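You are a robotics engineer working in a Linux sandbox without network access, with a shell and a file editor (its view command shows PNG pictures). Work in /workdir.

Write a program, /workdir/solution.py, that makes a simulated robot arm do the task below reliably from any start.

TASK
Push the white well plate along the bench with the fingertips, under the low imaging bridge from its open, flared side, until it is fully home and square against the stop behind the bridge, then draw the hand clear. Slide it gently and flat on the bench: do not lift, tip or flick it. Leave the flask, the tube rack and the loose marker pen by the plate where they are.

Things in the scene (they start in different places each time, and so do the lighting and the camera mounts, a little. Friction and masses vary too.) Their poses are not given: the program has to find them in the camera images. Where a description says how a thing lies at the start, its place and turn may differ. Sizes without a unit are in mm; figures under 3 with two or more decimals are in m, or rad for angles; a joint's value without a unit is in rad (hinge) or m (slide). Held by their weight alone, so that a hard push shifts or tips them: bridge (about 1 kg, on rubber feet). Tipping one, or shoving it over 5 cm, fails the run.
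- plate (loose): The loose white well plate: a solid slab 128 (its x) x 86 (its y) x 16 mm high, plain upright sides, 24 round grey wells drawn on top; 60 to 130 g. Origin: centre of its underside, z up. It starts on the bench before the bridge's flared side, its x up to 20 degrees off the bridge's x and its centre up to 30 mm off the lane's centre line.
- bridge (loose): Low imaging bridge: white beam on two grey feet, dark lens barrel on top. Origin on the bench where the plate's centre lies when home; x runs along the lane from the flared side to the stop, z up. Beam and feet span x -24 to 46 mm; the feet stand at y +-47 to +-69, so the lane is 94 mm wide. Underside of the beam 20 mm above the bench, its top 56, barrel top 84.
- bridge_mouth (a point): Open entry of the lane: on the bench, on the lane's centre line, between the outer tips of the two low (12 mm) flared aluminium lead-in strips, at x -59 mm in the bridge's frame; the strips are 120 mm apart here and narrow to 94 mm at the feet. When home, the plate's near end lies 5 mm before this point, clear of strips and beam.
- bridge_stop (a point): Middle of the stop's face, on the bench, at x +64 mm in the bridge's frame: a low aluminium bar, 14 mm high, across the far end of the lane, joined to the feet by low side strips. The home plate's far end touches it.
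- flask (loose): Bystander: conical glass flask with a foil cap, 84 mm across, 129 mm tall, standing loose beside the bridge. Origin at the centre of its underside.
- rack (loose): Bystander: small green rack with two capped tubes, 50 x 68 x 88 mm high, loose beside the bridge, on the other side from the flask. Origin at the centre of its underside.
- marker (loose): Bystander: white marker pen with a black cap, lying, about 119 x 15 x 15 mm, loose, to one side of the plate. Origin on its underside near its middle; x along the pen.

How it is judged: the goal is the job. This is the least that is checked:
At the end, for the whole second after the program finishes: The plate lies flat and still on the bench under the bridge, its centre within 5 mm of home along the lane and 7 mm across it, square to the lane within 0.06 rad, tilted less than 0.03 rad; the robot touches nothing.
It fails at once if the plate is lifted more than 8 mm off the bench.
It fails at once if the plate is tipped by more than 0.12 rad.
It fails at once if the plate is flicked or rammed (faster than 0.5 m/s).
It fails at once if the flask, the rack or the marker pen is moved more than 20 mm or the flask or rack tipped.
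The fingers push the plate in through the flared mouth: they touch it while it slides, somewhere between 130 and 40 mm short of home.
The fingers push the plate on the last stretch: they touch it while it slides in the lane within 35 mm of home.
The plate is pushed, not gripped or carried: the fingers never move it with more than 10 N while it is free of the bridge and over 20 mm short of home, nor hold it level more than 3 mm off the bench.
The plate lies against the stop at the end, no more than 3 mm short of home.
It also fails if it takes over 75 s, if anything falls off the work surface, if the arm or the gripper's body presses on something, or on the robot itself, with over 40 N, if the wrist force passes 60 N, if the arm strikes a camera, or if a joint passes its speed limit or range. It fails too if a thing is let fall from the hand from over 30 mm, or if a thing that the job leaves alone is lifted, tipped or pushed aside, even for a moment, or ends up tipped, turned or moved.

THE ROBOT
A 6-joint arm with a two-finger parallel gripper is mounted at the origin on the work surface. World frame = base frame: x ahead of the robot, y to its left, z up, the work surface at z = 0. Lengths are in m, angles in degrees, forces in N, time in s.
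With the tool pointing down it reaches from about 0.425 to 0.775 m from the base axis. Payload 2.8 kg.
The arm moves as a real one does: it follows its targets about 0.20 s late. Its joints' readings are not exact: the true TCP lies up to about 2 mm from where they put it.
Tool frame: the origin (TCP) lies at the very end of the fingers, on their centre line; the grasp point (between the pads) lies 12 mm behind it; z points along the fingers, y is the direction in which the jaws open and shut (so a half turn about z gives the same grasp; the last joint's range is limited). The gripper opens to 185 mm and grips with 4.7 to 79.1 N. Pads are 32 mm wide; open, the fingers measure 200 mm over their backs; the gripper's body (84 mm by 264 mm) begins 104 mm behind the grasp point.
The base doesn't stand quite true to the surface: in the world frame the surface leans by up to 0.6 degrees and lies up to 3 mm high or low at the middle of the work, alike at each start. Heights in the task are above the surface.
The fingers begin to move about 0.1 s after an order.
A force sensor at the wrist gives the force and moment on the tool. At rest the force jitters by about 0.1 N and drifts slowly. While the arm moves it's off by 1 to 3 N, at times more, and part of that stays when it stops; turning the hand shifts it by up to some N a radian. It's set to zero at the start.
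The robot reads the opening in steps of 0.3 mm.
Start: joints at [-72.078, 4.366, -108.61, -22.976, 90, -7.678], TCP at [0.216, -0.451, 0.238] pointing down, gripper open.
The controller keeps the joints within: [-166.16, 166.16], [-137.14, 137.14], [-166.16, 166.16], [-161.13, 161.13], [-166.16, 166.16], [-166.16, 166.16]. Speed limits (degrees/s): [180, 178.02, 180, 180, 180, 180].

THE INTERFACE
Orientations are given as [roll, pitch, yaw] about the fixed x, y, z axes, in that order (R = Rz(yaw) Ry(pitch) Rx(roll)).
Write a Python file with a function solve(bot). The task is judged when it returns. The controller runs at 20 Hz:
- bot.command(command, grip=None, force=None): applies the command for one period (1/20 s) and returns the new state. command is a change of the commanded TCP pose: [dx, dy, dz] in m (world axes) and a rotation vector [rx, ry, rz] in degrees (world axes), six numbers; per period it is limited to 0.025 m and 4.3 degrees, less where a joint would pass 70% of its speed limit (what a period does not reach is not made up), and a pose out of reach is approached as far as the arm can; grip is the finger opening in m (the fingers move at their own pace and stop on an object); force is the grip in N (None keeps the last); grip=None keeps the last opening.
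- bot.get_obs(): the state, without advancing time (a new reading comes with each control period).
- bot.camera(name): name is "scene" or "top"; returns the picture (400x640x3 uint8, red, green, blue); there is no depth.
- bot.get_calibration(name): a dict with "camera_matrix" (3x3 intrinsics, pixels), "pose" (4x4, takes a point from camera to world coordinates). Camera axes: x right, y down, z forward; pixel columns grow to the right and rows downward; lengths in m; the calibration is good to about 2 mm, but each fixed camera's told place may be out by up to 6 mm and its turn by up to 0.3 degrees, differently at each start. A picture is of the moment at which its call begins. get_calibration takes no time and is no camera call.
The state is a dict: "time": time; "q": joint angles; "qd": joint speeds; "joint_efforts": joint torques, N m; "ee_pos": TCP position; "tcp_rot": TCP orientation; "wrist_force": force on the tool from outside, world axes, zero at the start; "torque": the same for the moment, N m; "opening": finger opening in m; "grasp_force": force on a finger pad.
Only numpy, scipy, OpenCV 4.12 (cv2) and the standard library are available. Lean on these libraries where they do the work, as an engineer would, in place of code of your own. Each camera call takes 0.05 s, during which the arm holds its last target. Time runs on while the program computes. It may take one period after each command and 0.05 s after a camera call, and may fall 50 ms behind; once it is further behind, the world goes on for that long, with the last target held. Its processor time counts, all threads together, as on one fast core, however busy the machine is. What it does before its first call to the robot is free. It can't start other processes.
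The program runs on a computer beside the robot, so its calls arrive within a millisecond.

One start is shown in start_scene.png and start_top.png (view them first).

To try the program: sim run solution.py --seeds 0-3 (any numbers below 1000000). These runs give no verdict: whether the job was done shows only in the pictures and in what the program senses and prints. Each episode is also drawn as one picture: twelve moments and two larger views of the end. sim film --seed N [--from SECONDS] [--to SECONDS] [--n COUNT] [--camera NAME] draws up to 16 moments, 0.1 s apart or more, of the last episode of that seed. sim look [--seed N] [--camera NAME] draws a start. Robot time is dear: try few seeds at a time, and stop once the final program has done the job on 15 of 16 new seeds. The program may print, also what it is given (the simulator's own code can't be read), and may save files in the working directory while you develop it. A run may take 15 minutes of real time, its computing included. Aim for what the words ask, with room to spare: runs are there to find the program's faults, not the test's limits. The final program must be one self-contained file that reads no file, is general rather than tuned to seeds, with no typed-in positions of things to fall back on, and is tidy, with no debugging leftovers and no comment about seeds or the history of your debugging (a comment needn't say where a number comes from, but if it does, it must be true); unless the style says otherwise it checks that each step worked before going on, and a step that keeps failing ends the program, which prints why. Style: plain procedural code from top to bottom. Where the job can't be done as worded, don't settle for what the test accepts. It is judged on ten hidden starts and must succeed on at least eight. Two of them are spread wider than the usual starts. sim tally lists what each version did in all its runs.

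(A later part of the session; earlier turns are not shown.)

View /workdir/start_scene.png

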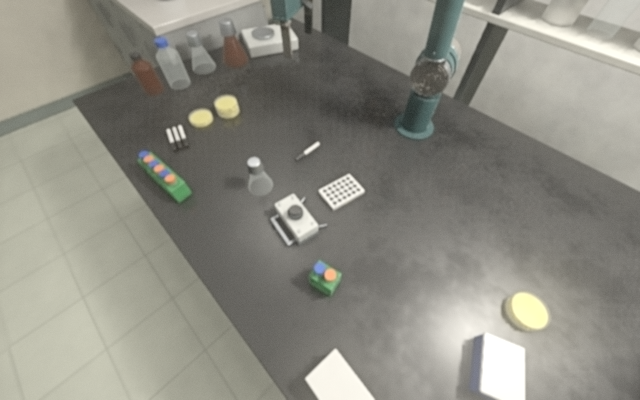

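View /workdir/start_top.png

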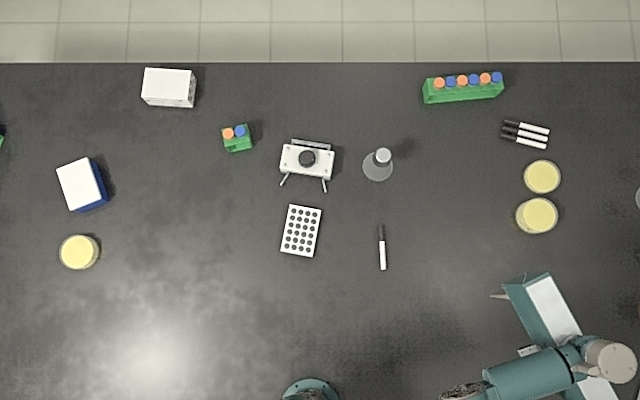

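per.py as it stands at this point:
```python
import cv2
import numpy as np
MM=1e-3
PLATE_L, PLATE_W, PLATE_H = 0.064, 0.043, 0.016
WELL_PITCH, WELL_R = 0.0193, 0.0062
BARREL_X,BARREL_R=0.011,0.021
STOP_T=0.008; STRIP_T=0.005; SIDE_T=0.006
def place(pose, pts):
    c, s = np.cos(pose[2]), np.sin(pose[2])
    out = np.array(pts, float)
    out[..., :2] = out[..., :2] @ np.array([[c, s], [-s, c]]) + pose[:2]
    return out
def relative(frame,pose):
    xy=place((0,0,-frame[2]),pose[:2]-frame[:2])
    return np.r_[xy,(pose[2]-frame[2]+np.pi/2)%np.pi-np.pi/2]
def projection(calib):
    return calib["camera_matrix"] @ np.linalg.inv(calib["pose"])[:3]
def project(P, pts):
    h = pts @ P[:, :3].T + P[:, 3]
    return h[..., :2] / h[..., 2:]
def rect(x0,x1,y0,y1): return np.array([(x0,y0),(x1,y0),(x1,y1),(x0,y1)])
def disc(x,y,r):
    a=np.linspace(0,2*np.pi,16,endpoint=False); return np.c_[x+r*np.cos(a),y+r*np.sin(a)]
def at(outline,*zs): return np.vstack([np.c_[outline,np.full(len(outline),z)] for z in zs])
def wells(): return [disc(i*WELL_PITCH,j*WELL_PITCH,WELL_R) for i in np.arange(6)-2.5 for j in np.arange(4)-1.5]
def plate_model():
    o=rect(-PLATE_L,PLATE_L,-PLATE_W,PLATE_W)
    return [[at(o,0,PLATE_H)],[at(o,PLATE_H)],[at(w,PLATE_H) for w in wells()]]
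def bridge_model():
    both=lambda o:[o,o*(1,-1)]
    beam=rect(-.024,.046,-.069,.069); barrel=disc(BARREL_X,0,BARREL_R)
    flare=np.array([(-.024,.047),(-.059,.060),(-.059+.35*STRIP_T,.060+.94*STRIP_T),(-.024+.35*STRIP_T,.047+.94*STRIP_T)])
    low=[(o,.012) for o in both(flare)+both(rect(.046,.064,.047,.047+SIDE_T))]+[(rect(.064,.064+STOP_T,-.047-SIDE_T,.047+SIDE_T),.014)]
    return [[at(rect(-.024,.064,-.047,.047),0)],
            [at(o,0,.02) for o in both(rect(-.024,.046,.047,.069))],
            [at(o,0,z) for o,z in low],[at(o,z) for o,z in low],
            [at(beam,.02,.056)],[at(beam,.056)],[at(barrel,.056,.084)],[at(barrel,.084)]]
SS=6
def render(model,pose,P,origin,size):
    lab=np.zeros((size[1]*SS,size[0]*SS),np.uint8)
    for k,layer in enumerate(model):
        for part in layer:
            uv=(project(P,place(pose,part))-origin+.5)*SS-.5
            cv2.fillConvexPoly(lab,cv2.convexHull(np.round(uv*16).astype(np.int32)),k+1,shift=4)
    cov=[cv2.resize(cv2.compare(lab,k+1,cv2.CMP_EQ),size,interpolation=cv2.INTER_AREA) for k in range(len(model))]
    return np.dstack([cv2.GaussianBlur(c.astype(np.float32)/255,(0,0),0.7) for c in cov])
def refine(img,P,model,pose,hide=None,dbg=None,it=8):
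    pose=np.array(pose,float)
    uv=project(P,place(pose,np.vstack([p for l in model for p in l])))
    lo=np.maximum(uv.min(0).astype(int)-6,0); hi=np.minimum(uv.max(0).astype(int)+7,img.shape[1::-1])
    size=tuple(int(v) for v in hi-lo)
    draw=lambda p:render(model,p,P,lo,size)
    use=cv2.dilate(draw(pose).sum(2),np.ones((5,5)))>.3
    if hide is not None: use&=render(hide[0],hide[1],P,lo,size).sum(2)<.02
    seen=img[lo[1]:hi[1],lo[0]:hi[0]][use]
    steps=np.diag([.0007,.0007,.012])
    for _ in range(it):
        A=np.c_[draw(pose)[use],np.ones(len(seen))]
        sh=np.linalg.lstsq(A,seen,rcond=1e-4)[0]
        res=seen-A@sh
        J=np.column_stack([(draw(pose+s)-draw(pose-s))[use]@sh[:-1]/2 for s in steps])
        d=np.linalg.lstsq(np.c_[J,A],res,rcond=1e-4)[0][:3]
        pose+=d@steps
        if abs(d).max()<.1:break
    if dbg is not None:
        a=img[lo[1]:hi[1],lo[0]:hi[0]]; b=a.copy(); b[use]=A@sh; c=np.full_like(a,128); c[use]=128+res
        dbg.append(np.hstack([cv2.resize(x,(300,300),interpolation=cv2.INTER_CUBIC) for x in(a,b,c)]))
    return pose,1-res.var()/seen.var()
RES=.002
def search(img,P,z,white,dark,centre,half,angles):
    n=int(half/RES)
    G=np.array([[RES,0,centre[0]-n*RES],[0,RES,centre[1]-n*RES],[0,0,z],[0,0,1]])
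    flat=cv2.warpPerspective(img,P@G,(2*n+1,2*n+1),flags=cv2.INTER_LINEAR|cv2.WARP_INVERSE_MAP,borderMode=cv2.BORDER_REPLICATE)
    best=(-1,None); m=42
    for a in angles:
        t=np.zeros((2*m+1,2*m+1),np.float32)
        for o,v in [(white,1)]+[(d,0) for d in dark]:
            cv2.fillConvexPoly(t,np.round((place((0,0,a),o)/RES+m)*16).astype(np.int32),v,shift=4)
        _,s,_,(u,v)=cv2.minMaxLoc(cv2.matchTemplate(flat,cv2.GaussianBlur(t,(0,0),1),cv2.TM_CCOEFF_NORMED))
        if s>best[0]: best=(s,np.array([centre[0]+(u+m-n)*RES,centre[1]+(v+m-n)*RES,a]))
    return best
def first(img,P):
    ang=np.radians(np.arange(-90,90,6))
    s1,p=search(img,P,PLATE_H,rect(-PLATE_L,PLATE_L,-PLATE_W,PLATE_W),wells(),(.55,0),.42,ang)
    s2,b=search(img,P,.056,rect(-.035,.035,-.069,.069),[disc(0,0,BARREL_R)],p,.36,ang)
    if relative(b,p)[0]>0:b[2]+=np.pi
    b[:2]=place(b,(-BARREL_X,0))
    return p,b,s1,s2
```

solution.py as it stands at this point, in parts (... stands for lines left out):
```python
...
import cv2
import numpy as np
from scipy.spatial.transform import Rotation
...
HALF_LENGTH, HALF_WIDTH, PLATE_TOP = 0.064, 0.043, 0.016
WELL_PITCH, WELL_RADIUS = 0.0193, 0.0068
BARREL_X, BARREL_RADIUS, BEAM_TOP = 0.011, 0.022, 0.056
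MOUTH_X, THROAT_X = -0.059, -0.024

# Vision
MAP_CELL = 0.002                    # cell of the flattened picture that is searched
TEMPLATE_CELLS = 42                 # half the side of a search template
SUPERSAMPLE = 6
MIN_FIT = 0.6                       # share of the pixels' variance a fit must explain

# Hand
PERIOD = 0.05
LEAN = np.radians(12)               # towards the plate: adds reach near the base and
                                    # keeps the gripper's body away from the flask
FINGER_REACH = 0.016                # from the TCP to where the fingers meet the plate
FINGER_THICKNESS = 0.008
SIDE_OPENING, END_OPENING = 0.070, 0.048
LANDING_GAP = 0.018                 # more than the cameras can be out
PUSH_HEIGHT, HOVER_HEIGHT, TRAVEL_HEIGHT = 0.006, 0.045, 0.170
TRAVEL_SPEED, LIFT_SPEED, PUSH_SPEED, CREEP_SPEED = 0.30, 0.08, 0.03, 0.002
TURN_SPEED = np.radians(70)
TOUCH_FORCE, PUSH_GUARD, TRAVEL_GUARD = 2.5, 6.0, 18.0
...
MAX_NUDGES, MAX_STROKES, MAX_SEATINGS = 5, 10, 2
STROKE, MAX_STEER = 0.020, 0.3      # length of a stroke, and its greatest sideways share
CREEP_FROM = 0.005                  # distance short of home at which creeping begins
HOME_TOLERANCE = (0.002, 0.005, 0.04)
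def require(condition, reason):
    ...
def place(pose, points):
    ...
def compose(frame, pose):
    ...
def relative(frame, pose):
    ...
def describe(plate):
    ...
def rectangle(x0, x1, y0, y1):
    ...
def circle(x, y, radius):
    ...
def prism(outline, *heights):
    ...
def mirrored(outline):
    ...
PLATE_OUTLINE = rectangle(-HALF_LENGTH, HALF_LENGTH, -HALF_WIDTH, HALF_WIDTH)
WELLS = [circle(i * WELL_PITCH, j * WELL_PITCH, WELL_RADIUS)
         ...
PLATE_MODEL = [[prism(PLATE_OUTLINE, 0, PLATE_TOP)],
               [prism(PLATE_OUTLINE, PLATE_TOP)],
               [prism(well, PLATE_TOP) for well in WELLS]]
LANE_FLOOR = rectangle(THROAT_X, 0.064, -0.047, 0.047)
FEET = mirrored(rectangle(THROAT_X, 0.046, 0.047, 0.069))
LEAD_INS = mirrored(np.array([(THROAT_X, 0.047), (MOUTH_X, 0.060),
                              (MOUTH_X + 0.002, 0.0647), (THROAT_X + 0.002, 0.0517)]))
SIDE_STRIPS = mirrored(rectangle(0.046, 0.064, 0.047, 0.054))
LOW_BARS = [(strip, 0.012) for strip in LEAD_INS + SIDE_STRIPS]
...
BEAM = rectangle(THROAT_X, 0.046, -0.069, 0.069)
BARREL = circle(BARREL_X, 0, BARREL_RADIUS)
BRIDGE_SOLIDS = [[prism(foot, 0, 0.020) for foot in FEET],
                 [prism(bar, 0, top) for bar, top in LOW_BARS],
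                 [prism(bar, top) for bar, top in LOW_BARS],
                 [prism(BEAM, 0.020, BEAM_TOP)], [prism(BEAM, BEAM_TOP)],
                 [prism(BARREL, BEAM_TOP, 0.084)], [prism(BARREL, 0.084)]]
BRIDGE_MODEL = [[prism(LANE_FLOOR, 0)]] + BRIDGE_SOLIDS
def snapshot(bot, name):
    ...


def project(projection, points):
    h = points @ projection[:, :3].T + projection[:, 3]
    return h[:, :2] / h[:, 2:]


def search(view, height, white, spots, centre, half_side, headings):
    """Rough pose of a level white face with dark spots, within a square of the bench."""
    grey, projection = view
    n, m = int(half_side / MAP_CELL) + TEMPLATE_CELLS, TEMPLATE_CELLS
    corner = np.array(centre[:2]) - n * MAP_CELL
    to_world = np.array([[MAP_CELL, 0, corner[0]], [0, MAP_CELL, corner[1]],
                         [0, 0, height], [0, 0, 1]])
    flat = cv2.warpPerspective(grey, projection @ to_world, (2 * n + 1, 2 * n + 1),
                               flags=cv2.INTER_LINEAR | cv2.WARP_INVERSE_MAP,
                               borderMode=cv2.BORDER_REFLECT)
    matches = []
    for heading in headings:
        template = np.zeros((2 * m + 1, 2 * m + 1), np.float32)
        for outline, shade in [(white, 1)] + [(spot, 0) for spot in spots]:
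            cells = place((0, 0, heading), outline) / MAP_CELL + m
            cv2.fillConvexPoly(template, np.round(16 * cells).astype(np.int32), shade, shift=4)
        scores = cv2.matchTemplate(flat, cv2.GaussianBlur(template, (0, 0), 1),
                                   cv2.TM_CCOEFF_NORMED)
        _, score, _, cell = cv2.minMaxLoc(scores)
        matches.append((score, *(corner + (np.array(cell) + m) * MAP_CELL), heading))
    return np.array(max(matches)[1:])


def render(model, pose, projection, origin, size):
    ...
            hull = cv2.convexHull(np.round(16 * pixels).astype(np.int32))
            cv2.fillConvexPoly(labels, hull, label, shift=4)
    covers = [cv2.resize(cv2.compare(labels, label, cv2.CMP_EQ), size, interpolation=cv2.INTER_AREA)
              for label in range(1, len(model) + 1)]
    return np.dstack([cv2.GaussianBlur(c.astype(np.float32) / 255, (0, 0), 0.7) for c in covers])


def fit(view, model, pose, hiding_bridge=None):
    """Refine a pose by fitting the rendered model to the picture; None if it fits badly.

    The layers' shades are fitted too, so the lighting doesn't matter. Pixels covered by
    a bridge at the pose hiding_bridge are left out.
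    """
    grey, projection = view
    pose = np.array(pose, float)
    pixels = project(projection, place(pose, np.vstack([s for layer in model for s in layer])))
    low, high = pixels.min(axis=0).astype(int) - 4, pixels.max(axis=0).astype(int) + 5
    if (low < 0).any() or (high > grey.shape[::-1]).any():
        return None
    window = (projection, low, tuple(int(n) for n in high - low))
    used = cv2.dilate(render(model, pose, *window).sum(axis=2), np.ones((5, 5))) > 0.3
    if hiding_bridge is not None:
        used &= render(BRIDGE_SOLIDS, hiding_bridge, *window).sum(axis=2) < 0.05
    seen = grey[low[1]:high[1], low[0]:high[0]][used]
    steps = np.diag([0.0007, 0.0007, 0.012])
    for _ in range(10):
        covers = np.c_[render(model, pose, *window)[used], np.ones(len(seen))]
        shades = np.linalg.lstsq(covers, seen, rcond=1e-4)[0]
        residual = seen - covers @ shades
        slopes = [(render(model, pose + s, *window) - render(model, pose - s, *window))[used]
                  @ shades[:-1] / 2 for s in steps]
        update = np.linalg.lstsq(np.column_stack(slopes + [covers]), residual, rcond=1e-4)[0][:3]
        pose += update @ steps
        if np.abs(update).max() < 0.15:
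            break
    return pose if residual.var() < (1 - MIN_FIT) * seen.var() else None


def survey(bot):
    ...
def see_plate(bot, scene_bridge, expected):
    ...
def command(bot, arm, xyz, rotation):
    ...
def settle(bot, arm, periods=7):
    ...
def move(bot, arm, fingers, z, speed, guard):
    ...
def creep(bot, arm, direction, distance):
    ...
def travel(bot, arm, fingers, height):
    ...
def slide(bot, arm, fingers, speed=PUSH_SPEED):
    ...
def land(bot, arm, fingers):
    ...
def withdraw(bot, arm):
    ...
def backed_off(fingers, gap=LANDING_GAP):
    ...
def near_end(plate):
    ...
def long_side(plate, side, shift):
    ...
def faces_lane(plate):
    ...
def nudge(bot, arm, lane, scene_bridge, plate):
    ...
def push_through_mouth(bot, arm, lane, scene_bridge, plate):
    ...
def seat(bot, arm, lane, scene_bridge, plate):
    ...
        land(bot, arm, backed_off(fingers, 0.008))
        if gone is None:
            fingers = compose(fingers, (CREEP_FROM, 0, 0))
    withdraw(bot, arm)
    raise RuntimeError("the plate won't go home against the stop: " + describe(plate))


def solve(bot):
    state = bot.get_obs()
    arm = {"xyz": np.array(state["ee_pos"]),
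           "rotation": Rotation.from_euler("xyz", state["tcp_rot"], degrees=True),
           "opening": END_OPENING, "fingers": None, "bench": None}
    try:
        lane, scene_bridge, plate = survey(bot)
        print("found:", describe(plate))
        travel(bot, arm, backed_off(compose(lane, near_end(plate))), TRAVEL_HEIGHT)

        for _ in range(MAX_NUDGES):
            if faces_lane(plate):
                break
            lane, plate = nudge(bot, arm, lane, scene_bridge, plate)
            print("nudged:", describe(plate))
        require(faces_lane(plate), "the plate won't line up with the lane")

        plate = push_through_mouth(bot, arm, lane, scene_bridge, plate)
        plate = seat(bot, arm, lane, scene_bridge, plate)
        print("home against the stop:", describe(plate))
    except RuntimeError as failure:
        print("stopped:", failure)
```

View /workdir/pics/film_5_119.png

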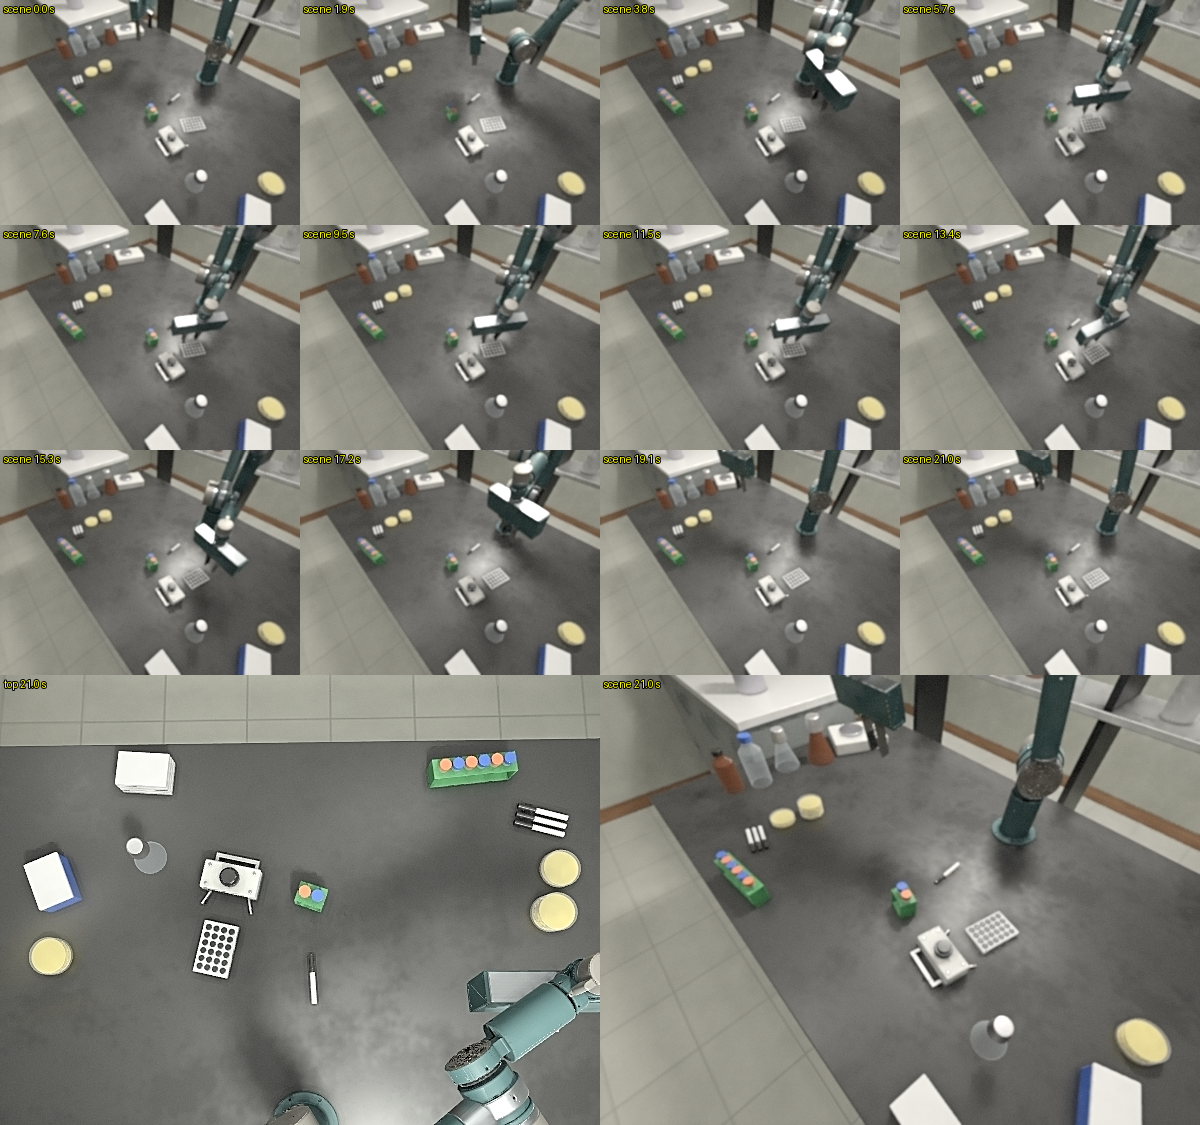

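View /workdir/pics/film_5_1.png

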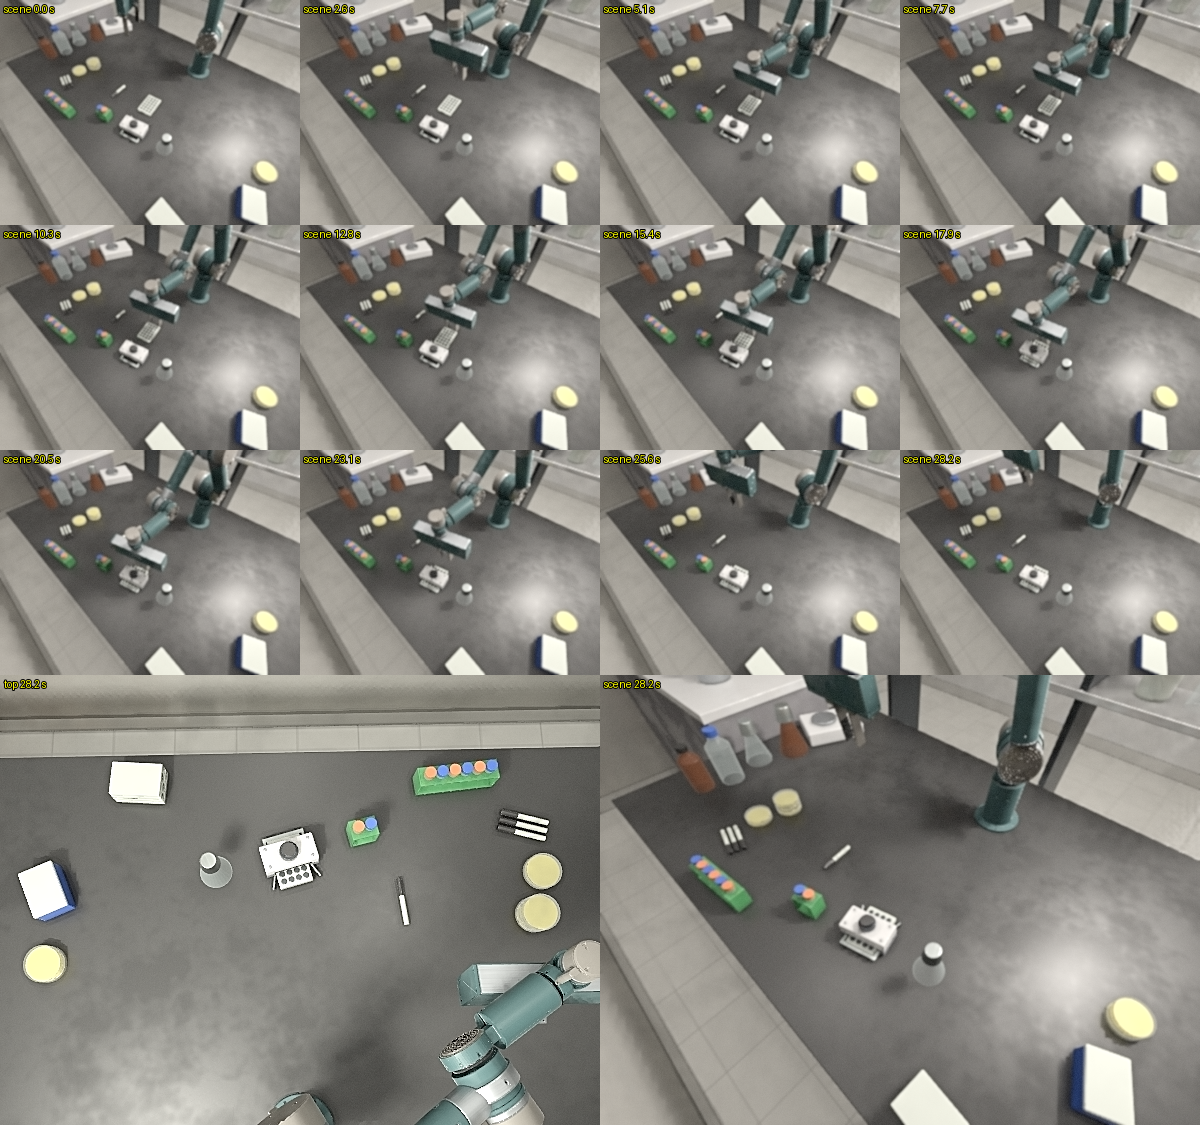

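```bash
cd /workdir; mkdir -p fr; python3 - <<'E'
s=open('mk.sh').read()
s=s.replace("def solve(bot):\n    import os","""_see=see_plate
def see_plate(bot,sb,e):
    import os,pickle
    G['k']=G.get('k',0)+1
    pickle.dump((bot.camera('scene'),bot.get_calibration('scene'),sb,e),open('fr/%d_%02d.pkl'%(os.getpid(),G['k']),'wb'))
    return _see(bot,sb,e)
def solve(bot):
    import os""")
open('mk.sh','w').write(s)
E
sh mk.sh; sim run dev.py --seeds 119 | grep -v drawn; mkdir -p ls; for s in $(seq 100 147); do f=$(sim look --seed $s --camera scene | awk '{print $2}'); mv $f ls/$s.png; done
cat > t4.py <<'E'
import solution as S,pickle,glob,cv2,numpy as np
im,c,sb,e=pickle.load(open(sorted(glob.glob('fr/*'))[0],'rb'))
v=(im.mean(2).astype('f4'),c['camera_matrix']@np.linalg.inv(c['pose'])[:3]);p=S.compose(sb,e)
q=S.search(v,.016,S.PLATE_OUTLINE,S.WELLS,p,.05,p[2]+np.radians(np.arange(-30,31,5)));print(S.relative(sb,q),e)
u=S.project(v[1],np.array([[*p[:2],0]]))[0].astype(int)
a=cv2.resize(im[u[1]-50:u[1]+50,u[0]-120:u[0]+120,::-1],(1920,800),interpolation=cv2.INTER_CUBIC)
T=[cv2.imread(f)[130:290,200:440] for f in sorted(glob.glob('ls/*'))]
cv2.imwrite('v.png',np.vstack([a]+[np.hstack(T[i:i+8]) for i in range(0,48,8)]))
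E
python3 t4.py
```

View /workdir/v.png

```text
seed 119: ran (21.03 s, 0.43 s of it while the program computed)
  peaks (forces smoothed over 0.04 s; joint_speed as a share of its limit): {'wrist_N': 4.72, 'joint_speed': 0.4}
  printed:
    lane [570. 180. -12.] top-scene [ 6.3 12.9  0.5] 0.3917
    found: along -162.5 mm, across -27.8 mm, turned -19.6 deg
    stopped: lost sight of the plate
    creep 7.0 [ 0.  -0.2 -0.5 -0.2  0.4  1.2  2.4  3.7  4.1  4.1  3.4  2.4  0.3]
    T 15.5 q3min -143 |q6| 59 bench 0.003
    TOP bridge moved along -0.3 mm, across -0.2 mm, turned -0.1 deg | plate along 24.0 mm, across 0.9 mm, turned 1.2 deg
1 run
[-0.16102751  0.00239026  0.        ] [-0.16253968  0.          0.        ]
```

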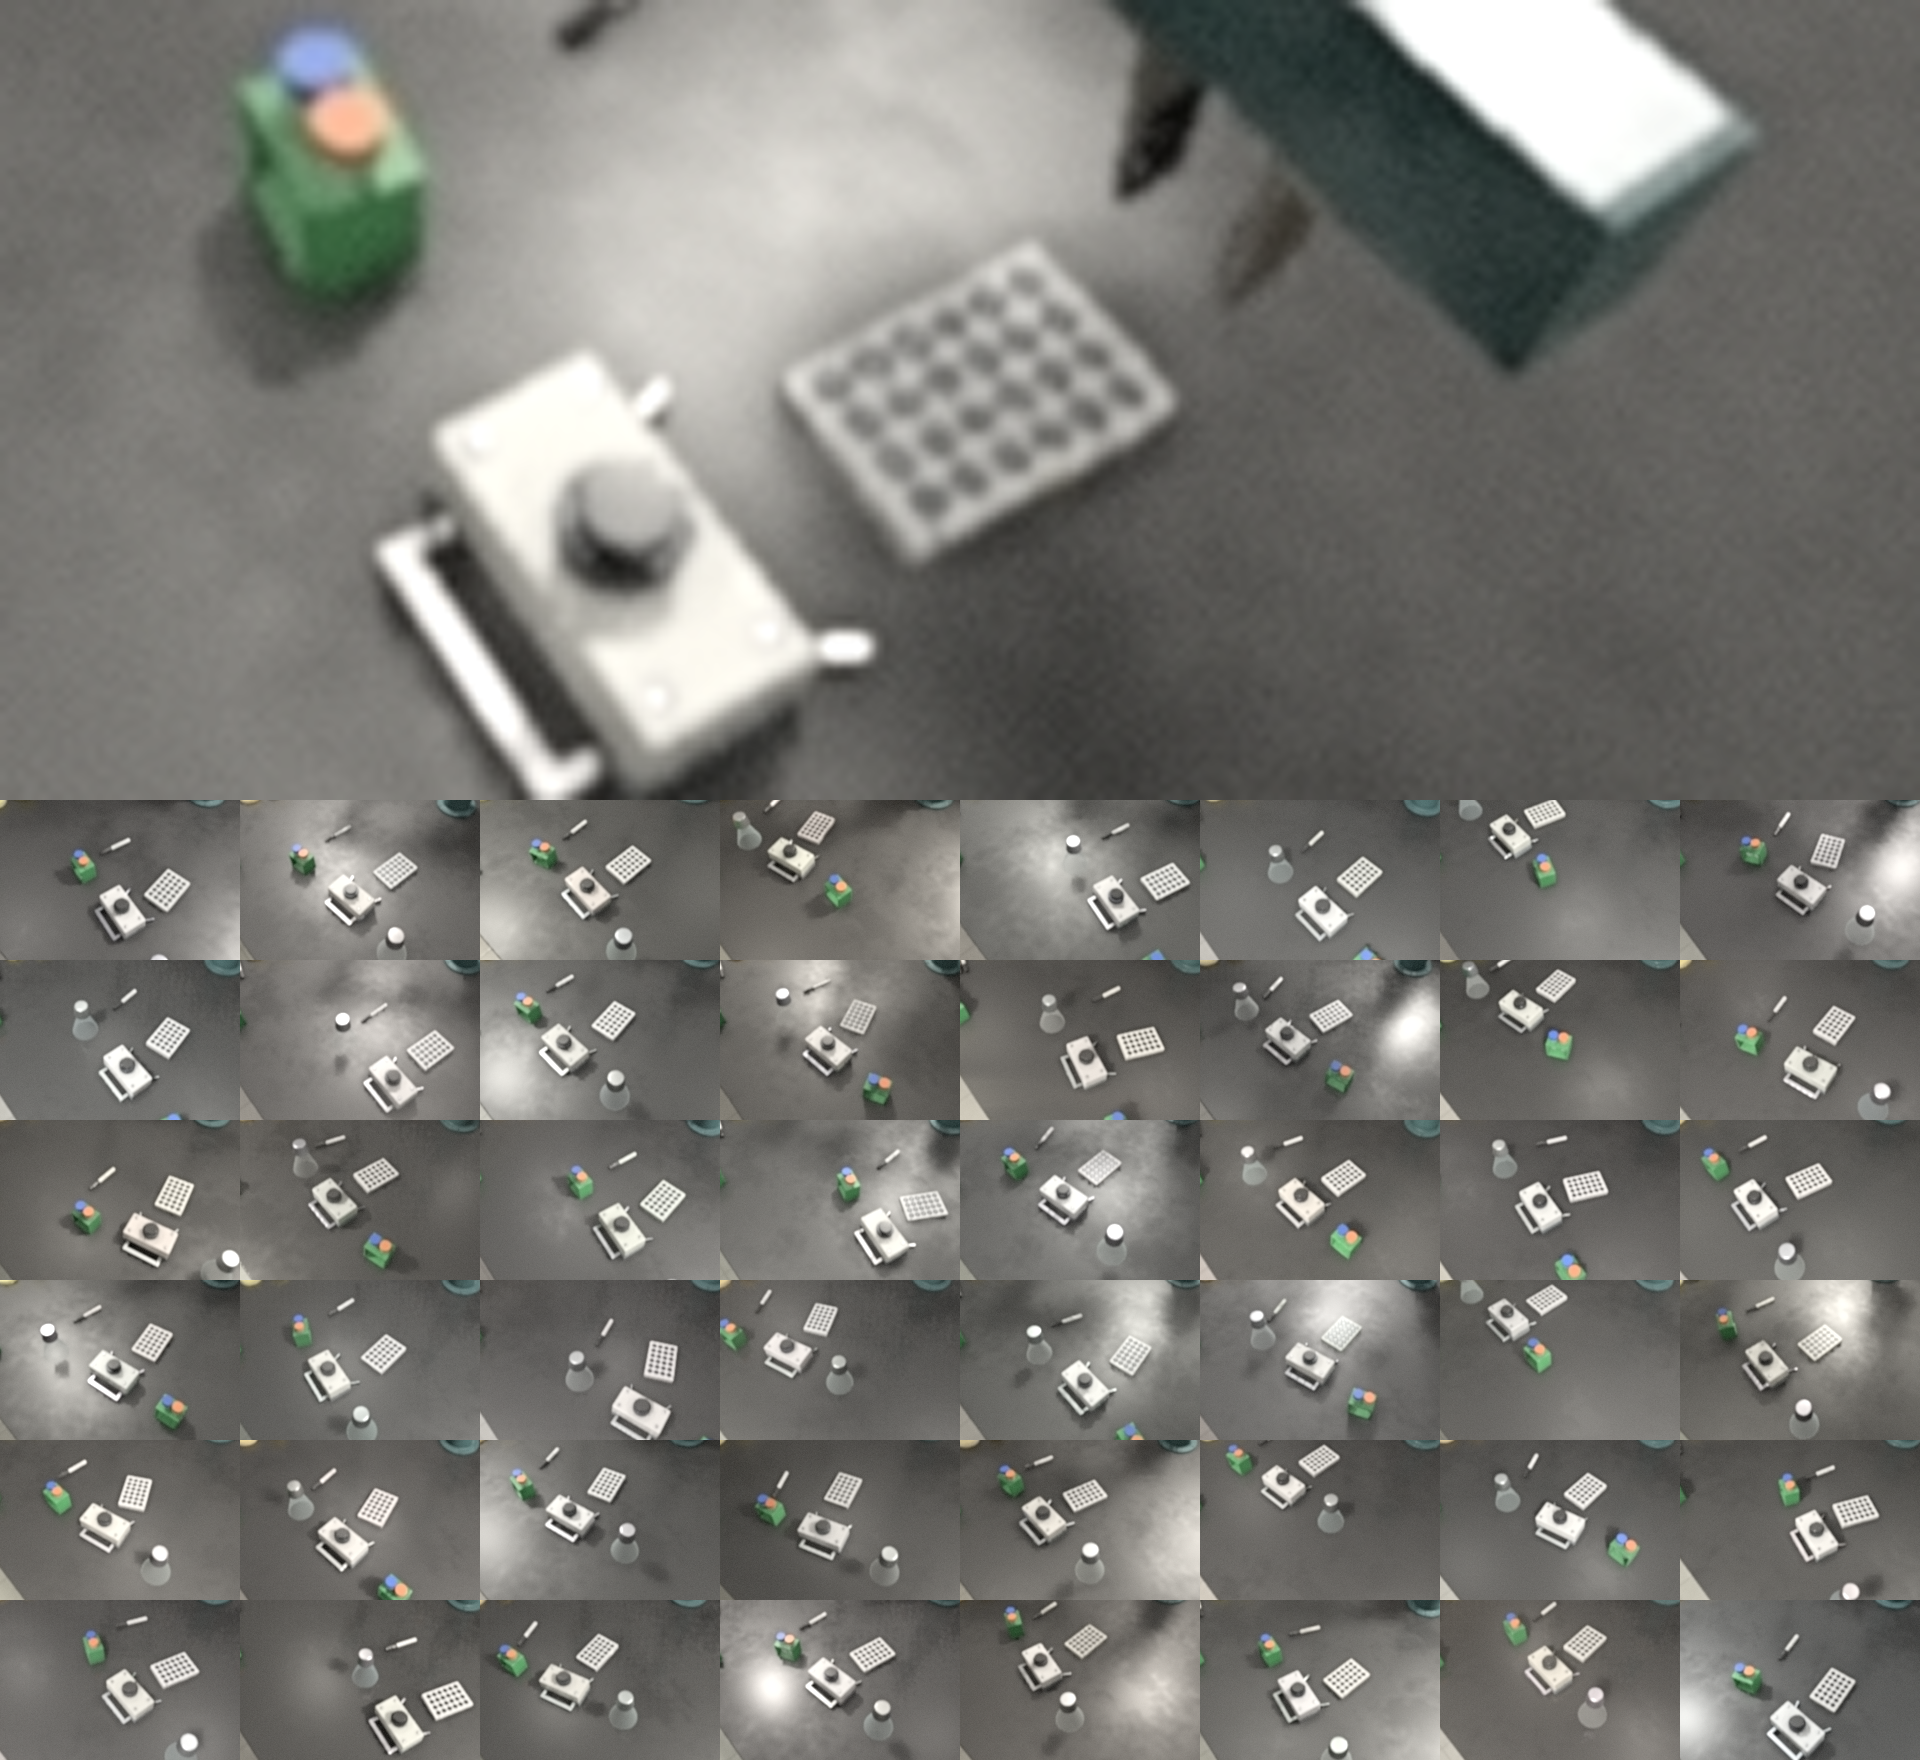

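```bash
cd /workdir; python3 - <<'E'
s=open('solution.py').read()
def rep(a,b):
    global s
    assert s.count(a)==1,a
    s=s.replace(a,b)
rep('''def search(view,''','''def detail(picture):
    """A flattened picture or template without its broad shading, such as glare."""
    return picture - cv2.GaussianBlur(picture, (0, 0), 5)


def search(view,''')
rep('''                               borderMode=cv2.BORDER_REFLECT)
''','''                               borderMode=cv2.BORDER_REPLICATE)
    flat = detail(flat)
''')
rep("cv2.matchTemplate(flat, cv2.GaussianBlur(template, (0, 0), 1),","cv2.matchTemplate(flat, detail(cv2.GaussianBlur(template, (0, 0), 1)),")
rep('''    The layers' shades are fitted too, so the lighting doesn't matter. Pixels covered by
    a bridge at the pose hiding_bridge are left out.''','''    The layers' shades, and smooth shading over the model and over the bench around it,
    are fitted too. Pixels covered by a bridge at the pose hiding_bridge are left out.''')
rep('''    steps = np.diag(''','''    v, u = [2 * index / n - 1 for index, n in zip(np.nonzero(used), used.shape)]
    shading = np.c_[np.ones_like(u), u, v, u * u, u * v, v * v]
    steps = np.diag(''')
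rep('''        covers = np.c_[render(model, pose, *window)[used], np.ones(len(seen))]
        shades = np.linalg.lstsq(covers, seen, rcond=1e-4)[0]
        residual = seen - covers @ shades
        slopes = [(render(model, pose + s, *window) - render(model, pose - s, *window))[used]
                  @ shades[:-1] / 2 for s in steps]
        update = np.linalg.lstsq(np.column_stack(slopes + [covers]), residual, rcond=1e-4)[0][:3]
''','''        terms = terms_at(pose)
        shades = least_squares(terms, seen)
        residual = seen - terms @ shades
        slopes = [(terms_at(pose + s) - terms_at(pose - s)) @ shades / 2 for s in steps]
        update = least_squares(np.column_stack(slopes + [terms]), residual)[:3]
''')
rep('''    steps = np.diag(''','''
    def terms_at(trial):
        covers = render(model, trial, *window)[used]
        return np.c_[covers, shading, covers.sum(axis=1, keepdims=True) * shading[:, 1:]]

    steps = np.diag(''')
rep('''    return pose if residual.var() < (1 - MIN_FIT) * seen.var() else None''','''    contrast = seen - shading @ least_squares(shading, seen)
    return pose if residual.var() < (1 - MIN_FIT) * contrast.var() else None''')
rep('''def fit(view,''','''def least_squares(terms, values):
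    return np.linalg.lstsq(terms, values, rcond=1e-4)[0]


def fit(view,''')
open('solution.py','w').write(s)
E
for s in $(seq 140 199); do f=$(sim look --seed $s --camera top | awk '{print $2}'); mv $f lk/$s.png; done
for s in $(seq 148 199); do f=$(sim look --seed $s --camera scene | awk '{print $2}'); mv $f ls/$s.png; done
cat > t5.py <<'E'
import pickle,glob,cv2,numpy as np,types
src=open('solution.py').read().replace("    return pose if residual","    Q.append(1-residual.var()/contrast.var())\n    return pose if residual").replace("    return np.array(max(matches)[1:])","    Q.append(max(matches)[0])\n    return np.array(max(matches)[1:])").replace("MIN_FIT = 0.","MIN_FIT = -0.")
S=types.ModuleType('S');exec(src,S.__dict__);S.Q=[]
np.set_printoptions(precision=2,suppress=True,linewidth=200);U=np.array([1e3,1e3,57.3])
if __name__=='__main__':
  D=pickle.load(open(sorted(glob.glob('d/*.pkl'))[0],'rb'));A=np.radians(np.arange(-90,90,6));R=[]
  for f in sorted(glob.glob('lk/*.png')):
    class B:
        camera=lambda s,n:cv2.imread(f if n=='top' else f.replace('lk','ls'))
        get_calibration=lambda s,n:D[n][1]
    S.Q.clear();t,sc=S.snapshot(B(),'top'),S.snapshot(B(),'scene');bm=(.056,S.BEAM-(.011,0),[S.BARREL-(.011,0)])
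    p=S.search(t,.016,S.PLATE_OUTLINE,S.WELLS,(.5,0),.38,A);b=S.search(t,*bm,p,.28,A)
    sb=S.search(sc,*bm,b,.09,b[2]+np.radians([-4,0,4]))
    p=S.fit(t,S.PLATE_MODEL,p);b=S.fit(t,S.BRIDGE_MODEL,S.compose(b,(-.011,0,0)));sb=S.fit(sc,S.BRIDGE_MODEL,S.compose(sb,(-.011,0,0)))
    r=S.relative(b,p);r2=S.see_plate(B(),sb,r*(1,0,0)+(0,0,r[2]/2))
    R.append(S.Q[:8])
    if (abs(r-r2)*U>(9,5,2)).any() or min(S.Q)<.6:print(f,r*U,(r2-r)*U,np.array(S.Q))
  print(np.min(R,0),np.median(R,0))
  for f in sorted(glob.glob('fr/*')):
    im,c,sb,e=pickle.load(open(f,'rb'));S.Q.clear()
    class B:
        camera=lambda s,n:im
        get_calibration=lambda s,n:c
    print(f,S.see_plate(B(),sb,e)*U,np.array(S.Q))
E
python3 t5.py
```

```text
lk/101.png [-180.98   27.46   -6.02] [-44.76   2.62   0.14] [0.88 0.62 0.36 0.92 0.87 0.41 0.37 0.45]
lk/102.png [-162.44   -1.48    2.47] [ 7.04 -1.85  0.49] [0.89 0.63 0.57 0.98 0.93 0.85 0.77 0.91]
lk/103.png [-162.39  -24.57    6.42] [13.75  1.27  0.33] [0.94 0.62 0.49 0.95 0.93 0.84 0.72 0.9 ]
lk/104.png [-177.3    16.2    -3.44] [10.52 -2.57  0.6 ] [0.95 0.64 0.52 0.95 0.93 0.85 0.83 0.94]
lk/105.png [-176.47  -18.09    1.86] [15.61 -0.53 -0.05] [0.92 0.65 0.64 0.92 0.87 0.81 0.73 0.84]
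lk/106.png [-155.81  -22.49  -12.65] [ 3.34 -1.38  0.18] [0.92 0.67 0.54 0.99 0.93 0.87 0.72 0.95]
lk/107.png [-168.4   -25.07   19.57] [8.51 1.91 0.19] [0.85 0.67 0.55 0.98 0.94 0.84 0.77 0.89]
lk/108.png [-181.96  -25.4    15.67] [15.01  3.13 -0.15] [0.9  0.66 0.59 0.93 0.91 0.88 0.71 0.87]
lk/109.png [-170.41  -18.5     0.4 ] [17.76  2.56 -0.41] [0.91 0.64 0.45 0.96 0.94 0.76 0.62 0.8 ]
lk/110.png [-179.52   24.18    7.78] [ 7.33 -3.11  0.63] [0.92 0.65 0.56 0.96 0.9  0.86 0.85 0.95]
lk/111.png [-161.43  -22.94   18.75] [14.    2.87  0.24] [0.97 0.72 0.45 0.98 0.92 0.8  0.55 0.79]
lk/112.png [-185.6     0.1    -9.68] [13.49 -3.31  0.5 ] [0.91 0.65 0.65 0.96 0.9  0.85 0.78 0.86]
lk/113.png [-169.48   30.21  -13.48] [12.98 -5.63 -0.22] [0.89 0.63 0.49 0.98 0.94 0.69 0.39 0.73]
lk/114.png [-172.5     7.95    0.61] [17.56 -1.42  0.33] [0.94 0.66 0.43 0.92 0.86 0.84 0.66 0.89]
lk/115.png [-190.16  -22.89   -3.86] [18.48  2.96  0.14] [0.93 0.64 0.49 0.91 0.87 0.86 0.71 0.85]
lk/116.png [-175.33    6.13    1.86] [17.51  0.95 -0.27] [0.92 0.63 0.5  0.91 0.88 0.89 0.76 0.89]
lk/117.png [-172.06  -11.64   -4.45] [11.08  0.71  0.29] [0.91 0.69 0.53 0.95 0.91 0.85 0.76 0.88]
lk/118.png [-170.23  -27.81   16.9 ] [ 9.91  3.33 -0.17] [0.9  0.67 0.51 0.97 0.92 0.87 0.77 0.88]
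lk/119.png [-165.94  -28.08  -19.87] [12.76  4.18  0.38] [0.88 0.68 0.45 0.95 0.93 0.88 0.72 0.88]
lk/120.png [-167.2     3.78   -5.04] [ 5.55  1.72 -0.23] [0.94 0.68 0.51 0.98 0.94 0.89 0.61 0.91]
lk/121.png [-167.97   17.64   -4.55] [14.36 -2.28  0.51] [0.89 0.61 0.52 0.97 0.9  0.83 0.69 0.86]
lk/122.png [-159.18   -0.08  -17.  ] [ 7.53 -0.12 -0.24] [0.84 0.63 0.59 0.98 0.92 0.88 0.76 0.89]
lk/124.png [-167.77   28.48    2.92] [12.93 -0.87  0.79] [0.92 0.65 0.47 0.95 0.89 0.84 0.73 0.92]
lk/125.png [-184.63   16.63   14.94] [14.44  0.35 -0.22] [0.91 0.67 0.54 0.95 0.89 0.8  0.69 0.85]
lk/126.png [-181.58  -23.24   17.46] [ 4.26 -0.36  0.3 ] [0.88 0.65 0.56 0.98 0.91 0.96 0.87 0.95]
lk/127.png [-175.95    4.57   12.77] [15.52 -0.73  0.53] [0.93 0.68 0.46 0.98 0.92 0.8  0.66 0.85]
lk/128.png [-183.5     5.24   13.89] [11.45 -0.03 -0.21] [0.9  0.69 0.55 0.98 0.92 0.8  0.67 0.86]
lk/129.png [-161.7    18.51   -6.13] [12.85 -0.43  0.37] [0.9  0.72 0.45 0.98 0.94 0.84 0.41 0.84]
lk/130.png [-159.94   -3.86    0.21] [ 9.59  6.51 -0.6 ] [0.93 0.66 0.51 0.98 0.93 0.84 0.61 0.84]
lk/131.png [-183.43   30.34    2.79] [11.83 -1.23  0.08] [0.93 0.71 0.6  0.97 0.92 0.79 0.63 0.88]
lk/132.png [-161.      6.     17.78] [ 8.09  0.16 -0.21] [0.93 0.66 0.54 0.97 0.93 0.91 0.8  0.94]
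lk/133.png [-165.02  -15.32   14.5 ] [8.86 2.37 0.19] [0.94 0.66 0.53 0.98 0.92 0.87 0.69 0.86]
lk/134.png [-177.27   18.46    6.36] [15.07 -1.42  0.7 ] [0.87 0.65 0.49 0.97 0.91 0.85 0.7  0.88]
lk/135.png [-177.99  -20.13    0.21] [ 8.44  2.66 -0.2 ] [0.9  0.66 0.53 0.98 0.92 0.86 0.81 0.91]
lk/136.png [-163.34    0.18  -11.29] [15.79  3.78 -0.79] [0.91 0.64 0.52 0.94 0.9  0.81 0.65 0.84]
lk/137.png [-170.3    -1.8    -6.26] [ 8.04 -1.75  0.68] [0.88 0.67 0.43 0.98 0.93 0.85 0.71 0.93]
lk/138.png [-158.79    5.16  -13.35] [11.91  0.51  0.01] [0.92 0.65 0.46 0.98 0.93 0.86 0.72 0.89]
lk/139.png [-155.9   -24.53  -10.75] [10.16  0.24  0.36] [0.89 0.68 0.57 0.98 0.92 0.81 0.78 0.86]
lk/140.png [-171.09    3.36  -10.94] [ 5.46 -0.05 -0.2 ] [0.89 0.65 0.52 0.92 0.9  0.94 0.86 0.97]
lk/141.png [-170.74    6.31   -8.55] [ 9.56 -0.35  0.08] [0.88 0.68 0.6  0.95 0.91 0.88 0.83 0.9 ]
lk/142.png [-167.48   24.8   -10.16] [15.88 -2.41  0.59] [0.92 0.64 0.51 0.91 0.86 0.85 0.75 0.88]
lk/143.png [-169.12   24.6   -15.68] [11.23 -3.51  1.12] [0.89 0.69 0.49 0.9  0.87 0.87 0.82 0.94]
lk/144.png [-178.08  -26.22   13.34] [10.54  3.03 -0.75] [0.94 0.65 0.66 0.96 0.94 0.86 0.76 0.92]
lk/145.png [-160.49   11.47   10.66] [11.65  0.7  -0.1 ] [0.92 0.66 0.58 0.95 0.93 0.85 0.74 0.84]
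lk/146.png [-159.86  -21.2     9.21] [ 5.37  0.57 -0.17] [0.88 0.67 0.47 0.96 0.9  0.92 0.81 0.96]
lk/148.png [-174.07   27.88  -11.6 ] [ 9.66 -1.09  0.27] [0.94 0.65 0.51 0.97 0.91 0.89 0.79 0.91]
lk/149.png [-172.27  -17.68   19.58] [22.01  4.08  0.49] [0.87 0.67 0.39 0.96 0.93 0.82 0.54 0.81]
lk/150.png [-167.66   14.56  -15.63] [12.33 -2.37  0.18] [0.94 0.65 0.55 0.94 0.91 0.87 0.73 0.88]
lk/151.png [-169.2    -1.97   16.23] [11.44  1.77  0.11] [0.92 0.69 0.52 0.98 0.92 0.85 0.7  0.88]
lk/152.png [-169.57   16.88   -5.05] [ 8.96 -2.24  0.53] [0.89 0.68 0.55 0.97 0.92 0.86 0.75 0.91]
lk/153.png [-172.23   26.8     3.43] [10.66  1.14 -0.2 ] [0.91 0.71 0.55 0.99 0.94 0.83 0.44 0.81]
lk/154.png [-160.    -24.75   15.13] [11.94 -0.13  0.58] [0.84 0.63 0.5  0.97 0.93 0.82 0.77 0.9 ]
lk/155.png [-181.75   13.47   14.81] [11.96 -0.62  0.04] [0.94 0.63 0.56 0.92 0.91 0.9  0.77 0.92]
lk/156.png [-176.14   16.11    9.35] [ 8.05 -2.    0.34] [0.93 0.66 0.51 0.98 0.94 0.84 0.79 0.92]
lk/157.png [-175.65   23.24    9.22] [ 8.15  1.68 -0.55] [0.85 0.71 0.52 0.97 0.91 0.87 0.82 0.9 ]
lk/158.png [-163.96   29.16   19.63] [ 7.04  0.08 -0.24] [0.9  0.64 0.57 0.96 0.91 0.9  0.87 0.94]
lk/159.png [-153.98   -5.96   16.06] [13.37 -1.27  0.34] [0.85 0.68 0.52 0.98 0.93 0.76 0.58 0.74]
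lk/160.png [-167.88   -8.16  -19.44] [10.17 -1.63  0.1 ] [0.96 0.65 0.5  0.97 0.89 0.85 0.8  0.9 ]
lk/161.png [-167.44  -19.3   -10.33] [ 9.44 -1.84  0.28] [0.95 0.66 0.61 0.98 0.91 0.85 0.79 0.88]
lk/162.png [-186.2     4.85  -11.71] [ 1.63 -3.28  0.1 ] [0.86 0.68 0.52 0.98 0.91 0.9  0.74 0.93]
lk/163.png [-178.41    0.16  -16.82] [ 8.75 -0.24  0.2 ] [0.93 0.66 0.47 0.97 0.92 0.91 0.74 0.94]
lk/165.png [-159.54  -23.24   19.37] [13.73  3.41 -0.39] [0.89 0.66 0.46 0.98 0.93 0.83 0.69 0.86]
lk/166.png [-158.02    9.79  -13.89] [10.78 -3.01  0.43] [0.89 0.67 0.58 0.97 0.9  0.81 0.7  0.87]
lk/167.png [-160.93   -6.44   12.09] [11.62  1.54 -0.06] [0.94 0.68 0.49 0.98 0.93 0.85 0.7  0.84]
lk/168.png [-165.58   -8.97   -0.53] [ 9.32 -1.59  0.78] [0.85 0.65 0.46 0.97 0.94 0.86 0.73 0.93]
lk/169.png [-179.13  -16.34    8.19] [16.28  3.67  0.22] [0.87 0.65 0.38 0.98 0.91 0.85 0.63 0.82]
lk/170.png [-180.19   30.05  -18.16] [10.03 -4.57  0.63] [0.88 0.68 0.62 0.98 0.92 0.87 0.79 0.92]
lk/171.png [-162.13    2.63   -2.01] [ 8.36  1.65 -0.55] [0.91 0.66 0.57 0.95 0.92 0.88 0.81 0.92]
lk/172.png [-174.13   -7.46    2.27] [12.16  0.12  0.52] [0.9  0.67 0.57 0.94 0.91 0.81 0.61 0.89]
lk/173.png [-174.84    8.53  -10.82] [13.34  0.12 -0.24] [0.94 0.67 0.53 0.98 0.94 0.85 0.73 0.86]
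lk/174.png [-183.15    2.57   15.8 ] [10.66  1.21 -0.26] [0.94 0.64 0.55 0.97 0.93 0.89 0.75 0.91]
lk/176.png [-162.38   -7.83  -12.74] [17.91  0.85  0.29] [0.87 0.63 0.41 0.95 0.9  0.84 0.62 0.85]
lk/177.png [-159.16  -20.35   16.42] [ 4.65  1.88 -0.3 ] [0.85 0.66 0.5  0.98 0.93 0.89 0.82 0.93]
lk/178.png [-175.39    6.51    9.46] [ 9.22 -0.12  0.31] [0.93 0.64 0.46 0.98 0.91 0.86 0.74 0.92]
lk/179.png [-161.53  -20.79   15.05] [8.02 1.69 0.45] [0.93 0.62 0.47 0.98 0.93 0.82 0.57 0.9 ]
lk/180.png [-183.92    1.42   18.64] [14.82 -1.26 -0.14] [0.83 0.6  0.63 0.89 0.92 0.79 0.71 0.88]
lk/181.png [-161.33    2.55   -1.26] [15.02 -0.32  0.25] [0.94 0.65 0.37 0.95 0.88 0.77 0.69 0.88]
lk/182.png [-164.12  -12.95   -9.88] [13.82  3.34  0.35] [0.95 0.64 0.5  0.94 0.91 0.82 0.72 0.84]
lk/183.png [-161.26   13.58   -5.16] [ 6.33  1.95 -0.68] [0.87 0.69 0.55 0.98 0.9  0.89 0.76 0.88]
lk/184.png [-161.37  -15.92   -4.28] [ 9.25 -2.36  0.76] [0.85 0.66 0.43 0.97 0.93 0.86 0.76 0.91]
lk/185.png [-179.42  -18.75   -7.93] [19.55  2.97  0.15] [0.93 0.7  0.48 0.94 0.91 0.78 0.54 0.79]
lk/186.png [-166.85   28.47    0.23] [15.25 -1.98  0.42] [0.95 0.63 0.46 0.98 0.89 0.83 0.66 0.8 ]
lk/187.png [-163.39    4.66  -14.15] [10.41 -5.26  1.09] [0.87 0.68 0.62 0.93 0.87 0.83 0.79 0.91]
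lk/188.png [-164.51   -3.55   -8.34] [ 9.43  2.04 -0.56] [0.9  0.7  0.56 0.97 0.93 0.85 0.68 0.88]
lk/189.png [-187.16  -29.14  -17.99] [24.01  1.75  0.52] [0.9  0.67 0.42 0.9  0.89 0.8  0.62 0.87]
lk/190.png [-169.35   23.64  -15.23] [11.93 -3.04  0.46] [0.93 0.62 0.45 0.95 0.94 0.84 0.72 0.92]
lk/191.png [-170.3    12.31   10.4 ] [14.3  -1.33  0.23] [0.93 0.67 0.59 0.95 0.92 0.8  0.65 0.77]
lk/192.png [-158.77   10.82    5.27] [11.59  0.42  0.59] [0.9  0.59 0.43 0.95 0.88 0.8  0.71 0.91]
lk/193.png [-182.69    3.81   -0.95] [ 9.91 -2.95  0.58] [0.88 0.6  0.56 0.98 0.92 0.78 0.77 0.9 ]
lk/194.png [-174.13   28.55   -8.01] [ 9.53 -3.1   0.33] [0.84 0.64 0.62 0.94 0.92 0.88 0.84 0.93]
lk/195.png [-167.58  -20.84    5.98] [ 7.26  2.06 -0.08] [0.88 0.66 0.54 0.98 0.93 0.86 0.76 0.92]
lk/196.png [-180.25  -29.72   -5.48] [15.03  3.85  0.32] [0.85 0.69 0.49 0.99 0.93 0.78 0.64 0.86]
lk/197.png [-175.39   24.21  -19.53] [10.06 -5.03  0.91] [0.94 0.66 0.53 0.98 0.92 0.85 0.78 0.88]
lk/198.png [-163.2    24.9   -12.97] [17.1  -1.58  0.12] [0.92 0.68 0.54 0.95 0.95 0.78 0.58 0.82]
lk/199.png [-172.77   31.23  -17.31] [ 9.92 -2.39  0.34] [0.9  0.62 0.52 0.95 0.89 0.86 0.81 0.92]
[0.83 0.59 0.36 0.89 0.86 0.41 0.37 0.45] [0.9  0.66 0.52 0.97 0.92 0.85 0.73 0.89]
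fr/7122_01.pkl [-160.85    2.23    0.09] [0.88 0.91]
```

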